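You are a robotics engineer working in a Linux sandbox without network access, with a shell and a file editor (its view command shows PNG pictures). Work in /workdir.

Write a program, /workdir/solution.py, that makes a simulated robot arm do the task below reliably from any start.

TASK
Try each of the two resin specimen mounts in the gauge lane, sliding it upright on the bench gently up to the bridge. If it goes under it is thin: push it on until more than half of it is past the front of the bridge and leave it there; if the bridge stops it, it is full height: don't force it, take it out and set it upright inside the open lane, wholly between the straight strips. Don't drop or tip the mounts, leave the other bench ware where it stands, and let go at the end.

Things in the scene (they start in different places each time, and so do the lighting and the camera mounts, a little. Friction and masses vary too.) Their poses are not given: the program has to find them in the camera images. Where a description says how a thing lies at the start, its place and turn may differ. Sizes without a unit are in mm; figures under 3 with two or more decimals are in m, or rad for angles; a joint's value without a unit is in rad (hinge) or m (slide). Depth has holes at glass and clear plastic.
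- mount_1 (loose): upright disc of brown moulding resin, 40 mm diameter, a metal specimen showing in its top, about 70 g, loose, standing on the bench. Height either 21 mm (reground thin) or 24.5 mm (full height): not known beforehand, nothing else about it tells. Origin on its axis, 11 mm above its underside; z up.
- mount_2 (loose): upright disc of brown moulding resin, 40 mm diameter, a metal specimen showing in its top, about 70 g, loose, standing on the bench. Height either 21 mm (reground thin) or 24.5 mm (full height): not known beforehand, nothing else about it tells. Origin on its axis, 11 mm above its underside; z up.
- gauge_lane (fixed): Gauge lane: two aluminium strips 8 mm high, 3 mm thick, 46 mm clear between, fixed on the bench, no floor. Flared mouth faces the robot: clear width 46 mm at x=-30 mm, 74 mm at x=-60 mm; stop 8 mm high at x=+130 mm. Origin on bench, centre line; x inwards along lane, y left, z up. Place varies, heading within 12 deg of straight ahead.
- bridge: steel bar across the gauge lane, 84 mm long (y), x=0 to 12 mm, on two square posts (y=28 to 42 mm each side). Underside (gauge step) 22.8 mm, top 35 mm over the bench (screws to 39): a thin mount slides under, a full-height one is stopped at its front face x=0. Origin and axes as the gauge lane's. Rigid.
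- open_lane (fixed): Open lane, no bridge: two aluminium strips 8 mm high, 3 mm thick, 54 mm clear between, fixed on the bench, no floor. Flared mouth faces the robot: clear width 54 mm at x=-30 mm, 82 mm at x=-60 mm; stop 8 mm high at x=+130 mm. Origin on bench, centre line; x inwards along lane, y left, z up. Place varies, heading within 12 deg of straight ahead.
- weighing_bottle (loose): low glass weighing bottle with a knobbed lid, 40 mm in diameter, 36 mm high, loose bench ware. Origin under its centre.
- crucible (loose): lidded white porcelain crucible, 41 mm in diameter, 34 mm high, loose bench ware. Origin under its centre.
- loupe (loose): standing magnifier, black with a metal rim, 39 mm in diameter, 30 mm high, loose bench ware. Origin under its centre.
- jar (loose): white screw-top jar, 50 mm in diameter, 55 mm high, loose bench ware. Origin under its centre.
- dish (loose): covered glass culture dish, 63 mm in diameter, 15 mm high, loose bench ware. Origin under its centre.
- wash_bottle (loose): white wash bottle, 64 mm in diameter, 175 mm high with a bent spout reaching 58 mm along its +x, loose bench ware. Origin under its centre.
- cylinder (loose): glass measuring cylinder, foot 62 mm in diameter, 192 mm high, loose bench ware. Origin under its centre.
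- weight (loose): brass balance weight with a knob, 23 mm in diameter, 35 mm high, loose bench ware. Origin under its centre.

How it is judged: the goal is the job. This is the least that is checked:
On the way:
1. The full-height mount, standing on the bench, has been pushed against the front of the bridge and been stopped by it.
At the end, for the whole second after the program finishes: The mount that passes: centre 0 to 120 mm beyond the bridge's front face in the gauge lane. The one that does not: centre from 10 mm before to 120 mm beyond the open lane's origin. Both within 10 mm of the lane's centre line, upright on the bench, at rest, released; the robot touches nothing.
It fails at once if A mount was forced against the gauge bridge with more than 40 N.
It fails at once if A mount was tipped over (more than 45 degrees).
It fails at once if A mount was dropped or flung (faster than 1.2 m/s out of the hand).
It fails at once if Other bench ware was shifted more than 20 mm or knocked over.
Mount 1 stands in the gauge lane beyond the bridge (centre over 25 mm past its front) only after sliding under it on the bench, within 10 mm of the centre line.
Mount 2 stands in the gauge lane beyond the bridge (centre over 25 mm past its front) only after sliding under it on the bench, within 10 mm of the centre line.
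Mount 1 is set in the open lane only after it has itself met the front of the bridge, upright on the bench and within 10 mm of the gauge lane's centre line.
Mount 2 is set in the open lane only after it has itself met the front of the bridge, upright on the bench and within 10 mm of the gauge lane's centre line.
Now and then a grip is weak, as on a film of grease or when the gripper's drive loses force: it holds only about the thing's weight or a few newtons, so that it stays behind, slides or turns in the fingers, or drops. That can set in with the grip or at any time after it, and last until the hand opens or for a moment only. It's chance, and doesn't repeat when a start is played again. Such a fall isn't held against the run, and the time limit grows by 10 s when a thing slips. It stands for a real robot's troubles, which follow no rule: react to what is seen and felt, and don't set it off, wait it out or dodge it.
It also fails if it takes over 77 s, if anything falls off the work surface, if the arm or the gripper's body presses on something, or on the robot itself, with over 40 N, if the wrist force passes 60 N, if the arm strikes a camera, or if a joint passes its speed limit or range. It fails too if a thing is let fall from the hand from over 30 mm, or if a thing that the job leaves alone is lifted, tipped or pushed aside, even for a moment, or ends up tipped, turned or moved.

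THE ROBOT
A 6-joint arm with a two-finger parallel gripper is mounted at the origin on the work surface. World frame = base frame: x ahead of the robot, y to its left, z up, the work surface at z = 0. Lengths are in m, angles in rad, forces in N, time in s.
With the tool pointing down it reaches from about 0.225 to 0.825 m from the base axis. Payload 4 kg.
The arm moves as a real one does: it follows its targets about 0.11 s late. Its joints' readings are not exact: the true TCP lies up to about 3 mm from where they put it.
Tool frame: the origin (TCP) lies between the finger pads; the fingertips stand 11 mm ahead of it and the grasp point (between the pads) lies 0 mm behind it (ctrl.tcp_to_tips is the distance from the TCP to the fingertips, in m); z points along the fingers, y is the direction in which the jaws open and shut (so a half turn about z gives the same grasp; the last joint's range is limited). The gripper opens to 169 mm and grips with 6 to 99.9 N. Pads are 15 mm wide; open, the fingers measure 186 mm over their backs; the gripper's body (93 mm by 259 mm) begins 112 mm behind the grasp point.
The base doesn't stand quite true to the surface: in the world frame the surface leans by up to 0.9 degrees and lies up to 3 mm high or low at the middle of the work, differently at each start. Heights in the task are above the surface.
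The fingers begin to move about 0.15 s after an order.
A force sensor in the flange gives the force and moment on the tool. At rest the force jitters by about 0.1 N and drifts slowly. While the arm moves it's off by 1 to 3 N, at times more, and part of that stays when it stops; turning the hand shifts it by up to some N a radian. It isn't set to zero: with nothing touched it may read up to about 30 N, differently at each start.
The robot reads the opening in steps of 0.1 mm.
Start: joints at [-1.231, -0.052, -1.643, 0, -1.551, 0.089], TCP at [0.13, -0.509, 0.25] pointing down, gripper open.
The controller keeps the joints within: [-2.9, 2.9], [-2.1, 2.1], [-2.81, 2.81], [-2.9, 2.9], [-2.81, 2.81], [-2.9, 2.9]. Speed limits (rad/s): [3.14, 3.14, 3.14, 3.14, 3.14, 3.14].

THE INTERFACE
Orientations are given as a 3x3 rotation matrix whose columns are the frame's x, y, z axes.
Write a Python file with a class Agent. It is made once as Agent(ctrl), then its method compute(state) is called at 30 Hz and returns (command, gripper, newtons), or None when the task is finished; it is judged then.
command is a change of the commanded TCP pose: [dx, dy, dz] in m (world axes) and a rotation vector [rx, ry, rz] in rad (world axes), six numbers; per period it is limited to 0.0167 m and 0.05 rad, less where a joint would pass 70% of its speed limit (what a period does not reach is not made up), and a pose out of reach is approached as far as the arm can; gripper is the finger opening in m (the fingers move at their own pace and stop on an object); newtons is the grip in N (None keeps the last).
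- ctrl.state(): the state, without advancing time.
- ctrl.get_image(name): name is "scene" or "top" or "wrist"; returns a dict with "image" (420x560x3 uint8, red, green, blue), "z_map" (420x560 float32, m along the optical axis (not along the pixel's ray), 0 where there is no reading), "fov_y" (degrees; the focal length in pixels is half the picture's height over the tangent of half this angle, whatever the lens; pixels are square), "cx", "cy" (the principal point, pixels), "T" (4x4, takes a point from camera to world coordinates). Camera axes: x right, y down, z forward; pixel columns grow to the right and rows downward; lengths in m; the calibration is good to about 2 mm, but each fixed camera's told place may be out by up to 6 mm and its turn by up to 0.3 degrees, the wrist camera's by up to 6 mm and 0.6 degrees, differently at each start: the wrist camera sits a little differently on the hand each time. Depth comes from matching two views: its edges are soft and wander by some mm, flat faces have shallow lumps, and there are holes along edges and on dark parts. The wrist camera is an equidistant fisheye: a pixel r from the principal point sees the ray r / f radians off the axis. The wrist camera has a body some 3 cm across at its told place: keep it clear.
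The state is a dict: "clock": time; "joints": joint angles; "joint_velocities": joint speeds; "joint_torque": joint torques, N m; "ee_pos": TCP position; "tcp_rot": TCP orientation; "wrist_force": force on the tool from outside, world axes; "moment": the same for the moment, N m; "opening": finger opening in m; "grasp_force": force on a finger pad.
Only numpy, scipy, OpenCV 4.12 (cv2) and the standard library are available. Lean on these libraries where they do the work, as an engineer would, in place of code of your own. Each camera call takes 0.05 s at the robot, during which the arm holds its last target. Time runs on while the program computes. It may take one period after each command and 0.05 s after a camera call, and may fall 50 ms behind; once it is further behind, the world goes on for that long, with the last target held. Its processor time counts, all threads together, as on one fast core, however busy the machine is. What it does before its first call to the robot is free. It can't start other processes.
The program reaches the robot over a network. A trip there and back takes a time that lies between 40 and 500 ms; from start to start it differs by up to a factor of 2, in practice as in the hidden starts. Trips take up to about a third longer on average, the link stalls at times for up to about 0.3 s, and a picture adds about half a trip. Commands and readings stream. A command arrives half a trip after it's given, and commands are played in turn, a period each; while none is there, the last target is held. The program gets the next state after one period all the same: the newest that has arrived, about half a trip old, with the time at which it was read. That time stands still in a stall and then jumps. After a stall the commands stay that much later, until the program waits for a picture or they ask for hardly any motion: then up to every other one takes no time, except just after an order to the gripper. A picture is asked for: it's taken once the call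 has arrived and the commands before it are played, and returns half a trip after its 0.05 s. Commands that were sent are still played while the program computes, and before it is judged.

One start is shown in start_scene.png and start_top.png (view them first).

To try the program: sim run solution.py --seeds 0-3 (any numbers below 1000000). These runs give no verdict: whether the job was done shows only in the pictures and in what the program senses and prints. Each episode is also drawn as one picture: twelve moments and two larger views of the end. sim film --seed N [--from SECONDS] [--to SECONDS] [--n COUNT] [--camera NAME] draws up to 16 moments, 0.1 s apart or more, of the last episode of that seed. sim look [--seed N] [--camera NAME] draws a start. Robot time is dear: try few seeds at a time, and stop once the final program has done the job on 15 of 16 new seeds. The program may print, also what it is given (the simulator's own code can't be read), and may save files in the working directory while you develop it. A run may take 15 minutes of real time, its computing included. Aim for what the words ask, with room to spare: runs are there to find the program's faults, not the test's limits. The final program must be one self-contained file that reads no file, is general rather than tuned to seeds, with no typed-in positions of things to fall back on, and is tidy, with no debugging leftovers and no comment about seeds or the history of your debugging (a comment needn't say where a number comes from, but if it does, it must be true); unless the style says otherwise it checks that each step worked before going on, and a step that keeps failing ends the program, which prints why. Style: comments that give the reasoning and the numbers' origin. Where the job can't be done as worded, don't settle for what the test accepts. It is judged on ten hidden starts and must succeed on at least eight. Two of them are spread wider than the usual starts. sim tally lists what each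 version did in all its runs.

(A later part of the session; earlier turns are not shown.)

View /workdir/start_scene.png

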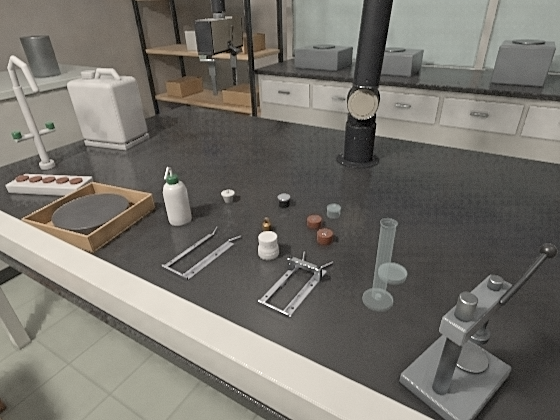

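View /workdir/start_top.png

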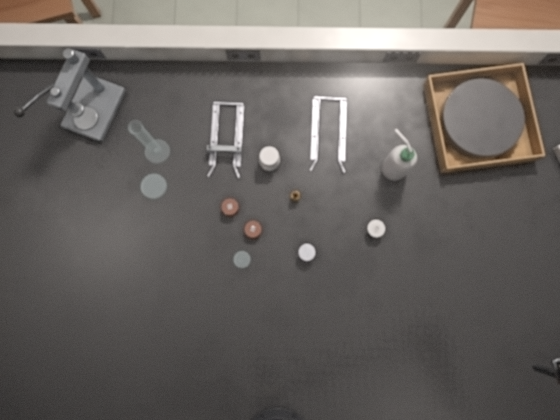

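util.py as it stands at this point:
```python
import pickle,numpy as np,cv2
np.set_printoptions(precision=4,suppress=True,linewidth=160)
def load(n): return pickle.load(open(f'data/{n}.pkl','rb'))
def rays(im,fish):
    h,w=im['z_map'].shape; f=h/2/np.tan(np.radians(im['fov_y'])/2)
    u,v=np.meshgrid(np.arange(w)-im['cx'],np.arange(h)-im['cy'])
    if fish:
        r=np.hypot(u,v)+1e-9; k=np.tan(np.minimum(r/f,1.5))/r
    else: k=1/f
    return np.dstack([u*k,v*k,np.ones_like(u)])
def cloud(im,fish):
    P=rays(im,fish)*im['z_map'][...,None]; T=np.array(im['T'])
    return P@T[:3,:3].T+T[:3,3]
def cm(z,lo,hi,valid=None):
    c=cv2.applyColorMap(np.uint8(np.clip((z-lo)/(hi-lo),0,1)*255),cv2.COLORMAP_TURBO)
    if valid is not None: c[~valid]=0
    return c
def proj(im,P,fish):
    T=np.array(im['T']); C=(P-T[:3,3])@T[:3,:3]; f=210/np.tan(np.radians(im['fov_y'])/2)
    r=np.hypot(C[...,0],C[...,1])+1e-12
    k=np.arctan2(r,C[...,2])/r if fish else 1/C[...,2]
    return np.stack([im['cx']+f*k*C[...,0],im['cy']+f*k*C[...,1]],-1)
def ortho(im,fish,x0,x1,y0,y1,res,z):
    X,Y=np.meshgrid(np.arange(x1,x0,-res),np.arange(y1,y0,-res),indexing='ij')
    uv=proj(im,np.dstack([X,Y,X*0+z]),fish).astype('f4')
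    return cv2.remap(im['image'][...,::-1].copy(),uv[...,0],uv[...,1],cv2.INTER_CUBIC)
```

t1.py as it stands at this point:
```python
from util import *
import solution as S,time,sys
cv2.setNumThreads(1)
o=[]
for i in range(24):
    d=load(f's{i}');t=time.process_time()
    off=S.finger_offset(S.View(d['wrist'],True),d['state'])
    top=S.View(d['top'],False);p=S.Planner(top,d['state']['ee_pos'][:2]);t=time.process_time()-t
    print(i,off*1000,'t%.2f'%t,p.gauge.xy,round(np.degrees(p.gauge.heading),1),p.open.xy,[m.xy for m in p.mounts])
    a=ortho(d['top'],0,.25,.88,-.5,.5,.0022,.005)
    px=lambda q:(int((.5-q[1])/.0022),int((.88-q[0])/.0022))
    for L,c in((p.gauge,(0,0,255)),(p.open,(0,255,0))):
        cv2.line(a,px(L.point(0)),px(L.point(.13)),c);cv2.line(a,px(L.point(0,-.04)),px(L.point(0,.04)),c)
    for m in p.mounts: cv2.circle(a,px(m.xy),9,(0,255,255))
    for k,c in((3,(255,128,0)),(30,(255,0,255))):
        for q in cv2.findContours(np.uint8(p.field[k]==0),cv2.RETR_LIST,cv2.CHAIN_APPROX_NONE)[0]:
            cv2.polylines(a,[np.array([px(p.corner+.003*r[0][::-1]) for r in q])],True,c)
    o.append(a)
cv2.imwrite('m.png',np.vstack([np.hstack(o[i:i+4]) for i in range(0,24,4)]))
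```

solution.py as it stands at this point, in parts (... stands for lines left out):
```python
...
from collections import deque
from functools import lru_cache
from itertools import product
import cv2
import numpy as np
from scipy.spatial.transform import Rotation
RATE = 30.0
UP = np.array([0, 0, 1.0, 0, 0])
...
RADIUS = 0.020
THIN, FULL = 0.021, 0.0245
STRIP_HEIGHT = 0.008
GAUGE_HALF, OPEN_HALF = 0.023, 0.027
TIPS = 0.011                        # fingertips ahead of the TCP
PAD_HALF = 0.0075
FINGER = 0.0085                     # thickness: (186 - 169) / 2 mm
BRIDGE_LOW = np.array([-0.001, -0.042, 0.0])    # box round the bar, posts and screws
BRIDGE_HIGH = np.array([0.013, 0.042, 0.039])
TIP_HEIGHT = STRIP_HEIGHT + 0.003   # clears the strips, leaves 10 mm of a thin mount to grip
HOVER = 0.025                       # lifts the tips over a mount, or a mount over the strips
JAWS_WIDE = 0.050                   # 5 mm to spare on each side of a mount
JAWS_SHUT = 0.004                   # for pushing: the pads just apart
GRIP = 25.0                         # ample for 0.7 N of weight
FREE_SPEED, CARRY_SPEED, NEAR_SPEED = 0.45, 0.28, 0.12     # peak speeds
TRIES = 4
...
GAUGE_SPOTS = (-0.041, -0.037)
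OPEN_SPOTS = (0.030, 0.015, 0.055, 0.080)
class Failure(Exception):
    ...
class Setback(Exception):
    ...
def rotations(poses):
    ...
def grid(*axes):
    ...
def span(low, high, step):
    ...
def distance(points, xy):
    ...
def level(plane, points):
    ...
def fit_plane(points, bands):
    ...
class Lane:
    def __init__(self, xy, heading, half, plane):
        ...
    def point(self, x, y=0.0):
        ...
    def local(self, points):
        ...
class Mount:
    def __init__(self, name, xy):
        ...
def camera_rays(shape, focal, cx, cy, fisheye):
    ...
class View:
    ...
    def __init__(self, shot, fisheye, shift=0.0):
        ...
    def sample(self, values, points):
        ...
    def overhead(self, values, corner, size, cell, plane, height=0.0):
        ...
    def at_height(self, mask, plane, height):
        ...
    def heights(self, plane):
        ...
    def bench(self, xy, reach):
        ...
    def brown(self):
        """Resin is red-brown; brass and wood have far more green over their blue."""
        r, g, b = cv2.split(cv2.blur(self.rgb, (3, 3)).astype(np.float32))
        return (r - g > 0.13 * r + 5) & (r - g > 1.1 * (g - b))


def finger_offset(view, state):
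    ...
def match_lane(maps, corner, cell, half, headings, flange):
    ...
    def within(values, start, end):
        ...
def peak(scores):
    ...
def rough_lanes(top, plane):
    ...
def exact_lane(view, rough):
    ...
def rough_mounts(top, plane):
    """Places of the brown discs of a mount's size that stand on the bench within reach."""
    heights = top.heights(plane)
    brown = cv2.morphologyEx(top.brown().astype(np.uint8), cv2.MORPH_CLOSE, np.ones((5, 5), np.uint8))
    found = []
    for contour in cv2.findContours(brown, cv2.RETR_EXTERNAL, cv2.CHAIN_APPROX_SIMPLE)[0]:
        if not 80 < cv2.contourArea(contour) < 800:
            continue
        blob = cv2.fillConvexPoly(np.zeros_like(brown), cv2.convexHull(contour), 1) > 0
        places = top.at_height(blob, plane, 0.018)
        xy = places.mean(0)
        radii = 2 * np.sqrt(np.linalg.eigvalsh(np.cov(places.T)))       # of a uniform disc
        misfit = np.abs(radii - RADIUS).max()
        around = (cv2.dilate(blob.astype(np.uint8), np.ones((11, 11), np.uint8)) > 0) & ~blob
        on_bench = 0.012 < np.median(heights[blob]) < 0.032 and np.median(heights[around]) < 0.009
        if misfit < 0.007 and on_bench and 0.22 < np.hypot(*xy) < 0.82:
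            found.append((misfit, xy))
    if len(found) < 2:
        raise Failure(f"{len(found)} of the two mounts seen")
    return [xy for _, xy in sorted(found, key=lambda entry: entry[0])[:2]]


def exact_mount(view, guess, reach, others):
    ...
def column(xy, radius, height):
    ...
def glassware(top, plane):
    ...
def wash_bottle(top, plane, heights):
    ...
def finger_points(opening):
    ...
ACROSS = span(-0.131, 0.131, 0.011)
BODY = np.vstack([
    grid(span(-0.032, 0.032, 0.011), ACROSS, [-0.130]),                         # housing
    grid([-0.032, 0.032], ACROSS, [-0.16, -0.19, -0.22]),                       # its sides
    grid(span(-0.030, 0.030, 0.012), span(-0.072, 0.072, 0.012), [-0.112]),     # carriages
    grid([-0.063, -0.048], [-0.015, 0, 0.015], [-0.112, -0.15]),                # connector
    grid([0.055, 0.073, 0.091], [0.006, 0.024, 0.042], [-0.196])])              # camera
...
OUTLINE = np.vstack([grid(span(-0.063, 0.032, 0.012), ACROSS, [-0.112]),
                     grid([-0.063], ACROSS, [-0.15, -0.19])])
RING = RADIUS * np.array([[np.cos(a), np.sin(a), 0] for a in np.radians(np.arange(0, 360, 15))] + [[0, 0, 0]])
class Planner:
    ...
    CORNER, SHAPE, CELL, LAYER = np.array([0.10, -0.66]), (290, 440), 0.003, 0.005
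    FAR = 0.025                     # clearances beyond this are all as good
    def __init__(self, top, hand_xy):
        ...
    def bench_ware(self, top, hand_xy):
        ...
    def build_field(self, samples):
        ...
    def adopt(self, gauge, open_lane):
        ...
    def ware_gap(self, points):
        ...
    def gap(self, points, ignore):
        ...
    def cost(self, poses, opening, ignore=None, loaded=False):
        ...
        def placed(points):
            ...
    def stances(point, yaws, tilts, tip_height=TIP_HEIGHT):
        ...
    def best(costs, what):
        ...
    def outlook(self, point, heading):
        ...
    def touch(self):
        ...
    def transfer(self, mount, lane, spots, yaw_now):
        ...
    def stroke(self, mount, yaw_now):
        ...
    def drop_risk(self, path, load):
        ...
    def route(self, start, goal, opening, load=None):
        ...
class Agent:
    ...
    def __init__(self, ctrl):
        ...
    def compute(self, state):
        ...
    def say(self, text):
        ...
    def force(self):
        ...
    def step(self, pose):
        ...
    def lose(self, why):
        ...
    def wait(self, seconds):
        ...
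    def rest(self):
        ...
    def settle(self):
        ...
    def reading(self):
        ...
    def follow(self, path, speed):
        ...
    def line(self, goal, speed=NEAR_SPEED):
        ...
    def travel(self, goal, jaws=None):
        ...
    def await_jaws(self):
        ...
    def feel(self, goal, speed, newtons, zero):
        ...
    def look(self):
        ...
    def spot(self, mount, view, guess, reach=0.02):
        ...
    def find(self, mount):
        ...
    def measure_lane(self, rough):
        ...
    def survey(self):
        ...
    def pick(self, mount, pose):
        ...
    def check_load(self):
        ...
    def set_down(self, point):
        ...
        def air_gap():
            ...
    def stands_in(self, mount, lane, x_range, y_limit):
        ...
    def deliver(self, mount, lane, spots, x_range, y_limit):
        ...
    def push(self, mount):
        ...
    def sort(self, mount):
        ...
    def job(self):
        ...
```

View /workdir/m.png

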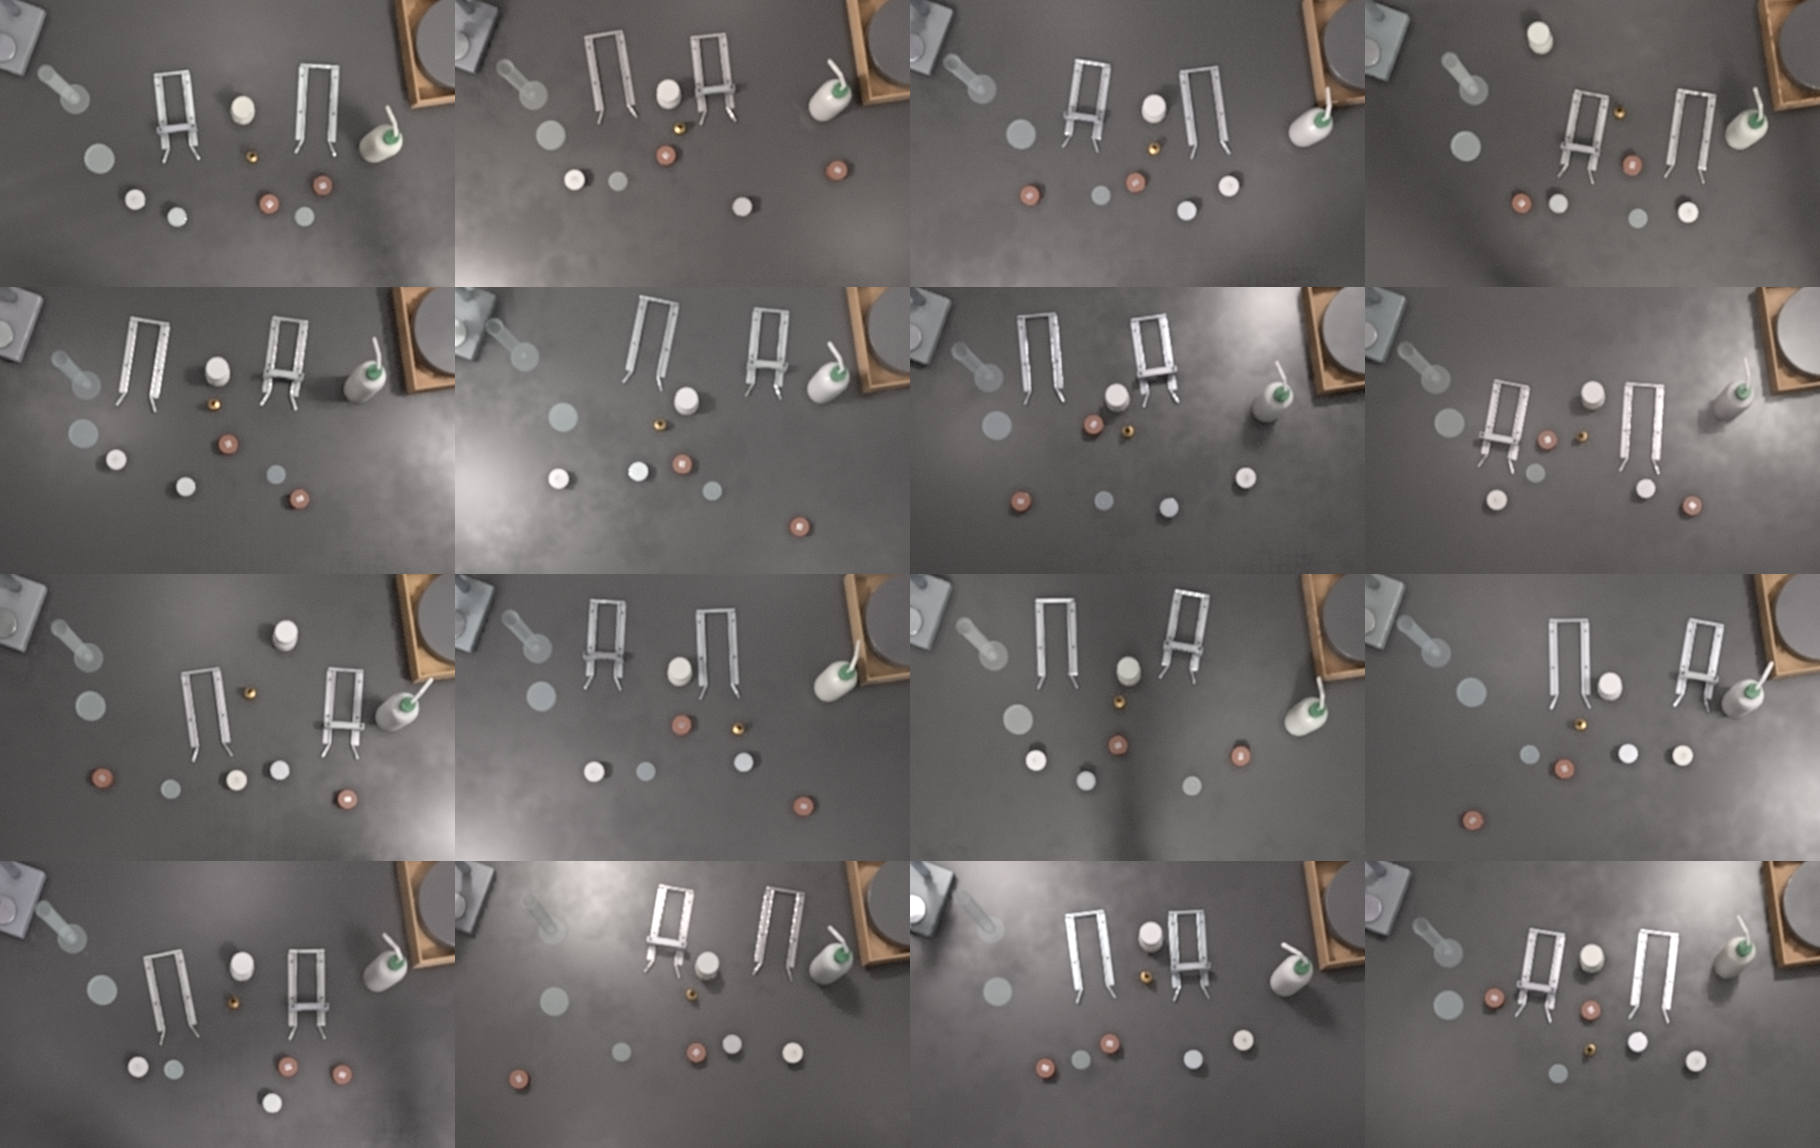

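```bash
cd /workdir; cat > t2.py <<'E'
from util import *
import solution as S
o=[]
for i in range(24):
    d=load(f's{i}');top=S.View(d['top'],False);pl=top.bench((.52,0),.33);h=top.heights(pl)
    b=top.brown();n,lab,st,c=cv2.connectedComponentsWithStats(np.uint8(b))
    out=[]
    for k in range(1,n):
        if st[k,4]>25 and 80<c[k,0]<430 and c[k,1]>100:
            m=lab==k;out.append((int(st[k,4]),np.median(top.rgb[m],0).astype(int).tolist(),round(float(np.median(h[m]))*1000)))
    print(i,np.median(top.rgb[200:350,200:400].reshape(-1,3),0),out)
    if i in(9,14,17,21): o.append(cv2.resize(np.hstack([top.rgb[100:300,100:440,::-1],cv2.cvtColor(np.uint8(b[100:300,100:440])*255,cv2.COLOR_GRAY2BGR)]),None,fx=2,fy=2))
cv2.imwrite('m.png',np.vstack(o))
E
python3 t2.py
```

View /workdir/m.png

```text
0 [106. 102. 101.] [(291, [160, 118, 104], 17), (265, [174, 134, 121], 21)]
1 [108. 105. 103.] [(268, [160, 120, 106], 20), (262, [136, 103, 92], 17)]
2 [92. 89. 89.] [(293, [145, 107, 95], 19), (288, [155, 115, 102], 14)]
3 [93. 90. 89.] [(231, [153, 117, 106], 22), (276, [141, 103, 91], 15)]
4 [125. 120. 119.] [(268, [175, 131, 117], 17), (292, [155, 113, 101], 21)]
5 [96. 94. 93.] [(280, [140, 104, 93], 17), (264, [163, 122, 109], 19)]
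6 [113. 109. 108.] [(271, [160, 119, 107], 18), (243, [176, 136, 125], 22)]
7 [87. 83. 84.] [(269, [137, 104, 95], 17), (283, [140, 104, 94], 19)]
8 [102.  99.  97.] [(240, [141, 107, 97], 19), (268, [160, 122, 108], 17)]
9 [100.  96.  94.] [(285, [156, 118, 104], 18), (301, [149, 110, 98], 19)]
10 [108. 104. 103.] [(265, [163, 124, 112], 19), (273, [165, 125, 113], 19)]
11 [106. 102. 100.] [(258, [156, 117, 104], 20), (278, [151, 112, 98], 18)]
12 [95. 91. 91.] [(270, [148, 111, 98], 19), (247, [153, 118, 107], 20)]
13 [105. 102. 102.] [(220, [163, 126, 115], 21), (255, [154, 118, 106], 17)]
14 [86. 82. 82.] [(262, [145, 111, 101], 19), (281, [138, 103, 92], 18)]
15 [101.  97.  96.] [(190, [155, 123, 113], 18), (194, [160, 128, 118], 21)]
16 [95. 92. 91.] [(306, [139, 103, 90], 18), (227, [172, 137, 125], 17)]
17 [102.  98.  99.] [(270, [157, 118, 106], 22), (283, [147, 110, 99], 16)]
18 [107. 104. 103.] [(231, [128, 97, 87], 19), (250, [168, 130, 117], 21)]
19 [107. 103. 103.] [(29, [100, 80, 61], 16), (272, [157, 117, 104], 21), (294, [146, 109, 96], 17)]
20 [103.  99. 100.] [(256, [157, 119, 110], 19), (256, [155, 117, 108], 16)]
21 [95. 91. 91.] [(244, [148, 114, 104], 22), (282, [144, 109, 98], 19)]
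22 [92. 88. 88.] [(259, [152, 116, 105], 21), (279, [149, 113, 102], 19)]
23 [94. 91. 90.] [(255, [152, 116, 105], 22), (224, [160, 123, 113], 18)]
```

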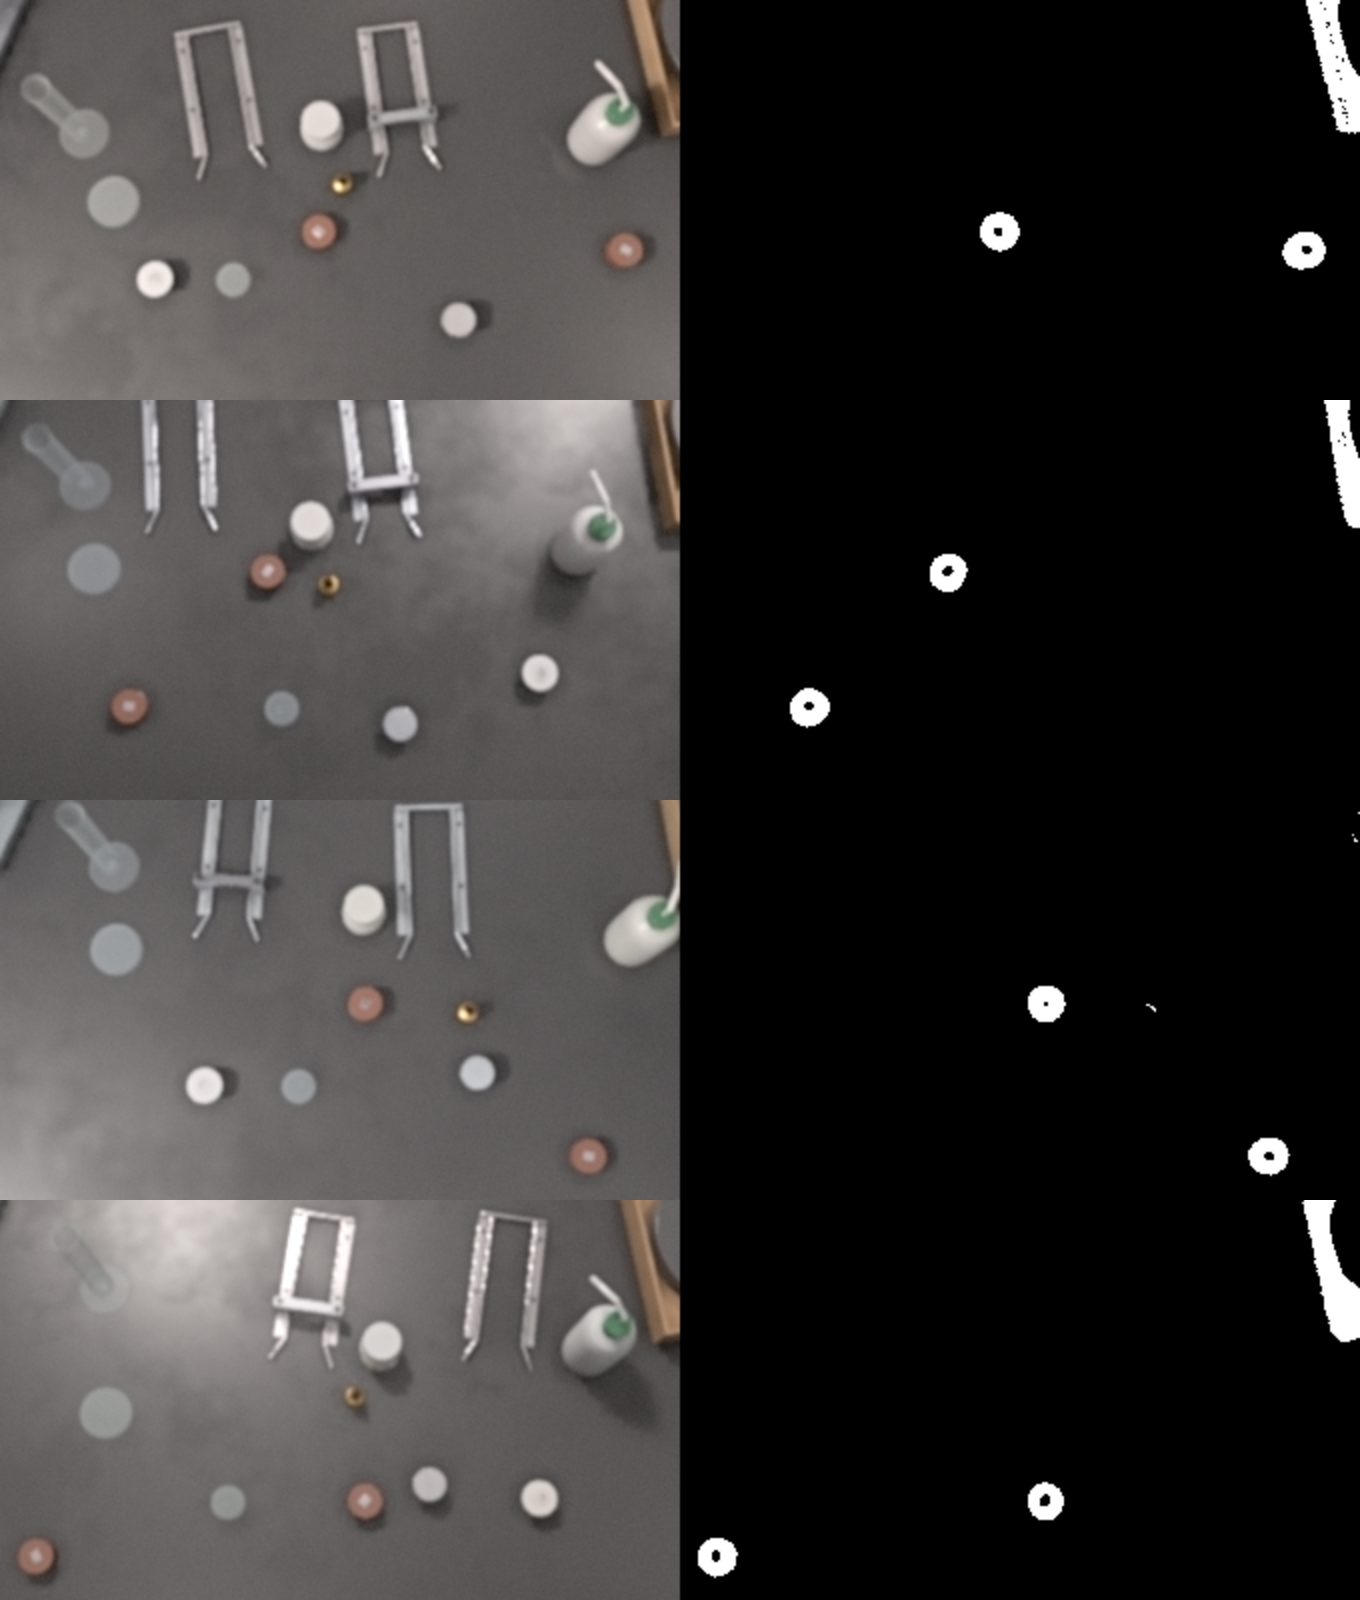

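```bash
cd /workdir; python3 - <<'E'
s=open('solution.py').read()
s=s.replace("(r - g > 0.13 * r + 5) & (r - g > 1.1 * (g - b))","(r - g > 0.10 * r + 4) & (r - g > 1.6 * (g - b))")
s=s.replace("""        misfit = np.abs(radii - RADIUS).max()
""","""        misfit = np.abs(radii - RADIUS).mean()      # blur and the side wall add some mm
""").replace("misfit < 0.007","misfit < 0.010")
open('solution.py','w').write(s)
E
cat >> t1.py <<'E'
E
python3 - <<'E'
s=open('/workdir/t1.py').read()
s=s.replace("    a=ortho(","""    def show(q,op,m,**k):
        R=S.rotations(q);o=np.r_[q[:2],q[2]-S.level(p.plane,q)]
        g=[p.gap(o+S.finger_points(op)@R.T,m).min(),p.ware_gap(o+S.BODY@R.T).min(),p.ware_gap(o+S.OUTLINE@R.T).min()]
        return '(%d,%d|%s)'%(np.degrees(q[3]),np.degrees(q[4]),' '.join('%d'%min(99,1000*x) for x in g))
    t=time.process_time();out=[]
    try:
      for j,m in enumerate(p.mounts):
        keep=m.xy
        a,b,pt=p.transfer(m,p.gauge,S.GAUGE_SPOTS,0);r=p.route(a+S.HOVER*S.UP,b+S.HOVER*S.UP,.05,m);out+=[show(a,.05,m),show(b,.05,m),'h%d r%d'%(r[0,2]*1e3,p.drop_risk(r,m)*1e3)]
        m.xy=pt[:2];st=p.stroke(m,b[3]);out+=['push',show(st[0],.004,m),show(st[2],.004,m)];m.xy=p.gauge.point(-.02)[:2]
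        if j==0:
          a,b,pt=p.transfer(m,p.open,S.OPEN_SPOTS,0);r=p.route(a+S.HOVER*S.UP,b+S.HOVER*S.UP,.05,m);out+=['re',show(a,.05,m),show(b,.05,m),'h%d r%d'%(r[0,2]*1e3,p.drop_risk(r,m)*1e3),'\\n    ']
        m.xy=p.gauge.point(.014)[:2];m.keep=keep
    except S.Failure as e: out+=[str(e).upper()]
    for m in p.mounts: m.xy=getattr(m,'keep',m.xy)
    print('    ',*out,'t%.2f'%(time.process_time()-t))
    a=ortho(""").replace("p.gauge.xy,round(np.degrees(p.gauge.heading),1),p.open.xy,[m.xy for m in p.mounts]","round(np.degrees(p.gauge.heading),1)")
open('/workdir/t1.py','w').write(s)
E
OMP_NUM_THREADS=1 python3 t1.py
```

View /workdir/m.png

```text
0 [-4.2521  1.5151] t2.95 -12.5
     (-12,0|60 60 60) (-12,0|32 29 29) h54 r9 push (-102,0|32 51 22) (-102,0|5 38 21) re (-12,6|11 24 21) (5,6|60 60 60) h91 r96 
     (-12,0|23 60 60) (-12,0|32 29 29) h50 r10 push (-72,-20|32 32 4) (-72,-20|2 54 19) t0.43
1 [-3.8185 -4.1371] t1.49 10.0
     (10,0|60 60 60) (10,0|32 60 60) h45 r33 push (10,0|22 60 60) (10,0|5 60 60) re (10,0|11 60 60) (12,0|60 38 38) h82 r105 
     (10,0|60 60 60) (10,0|32 60 60) h46 r22 push (10,-20|22 60 60) (10,-20|4 60 60) t0.40
Traceback (most recent call last):
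  File "/workdir/t1.py", line 8, in <module>
    top=S.View(d['top'],False);p=S.Planner(top,d['state']['ee_pos'][:2]);t=time.process_time()-t
                                 ~~~~~~~~~^^^^^^^^^^^^^^^^^^^^^^^^^^^^^^
  File "/workdir/solution.py", line 426, in __init__
    places = sorted(rough_mounts(top, self.plane), key=lambda xy: distance(self.gauge.point(-0.06), xy))
                    ~~~~~~~~~~~~^^^^^^^^^^^^^^^^^
  File "/workdir/solution.py", line 311, in rough_mounts
    raise Failure(f"{len(found)} of the two mounts seen")
solution.Failure: 1 of the two mounts seen
```

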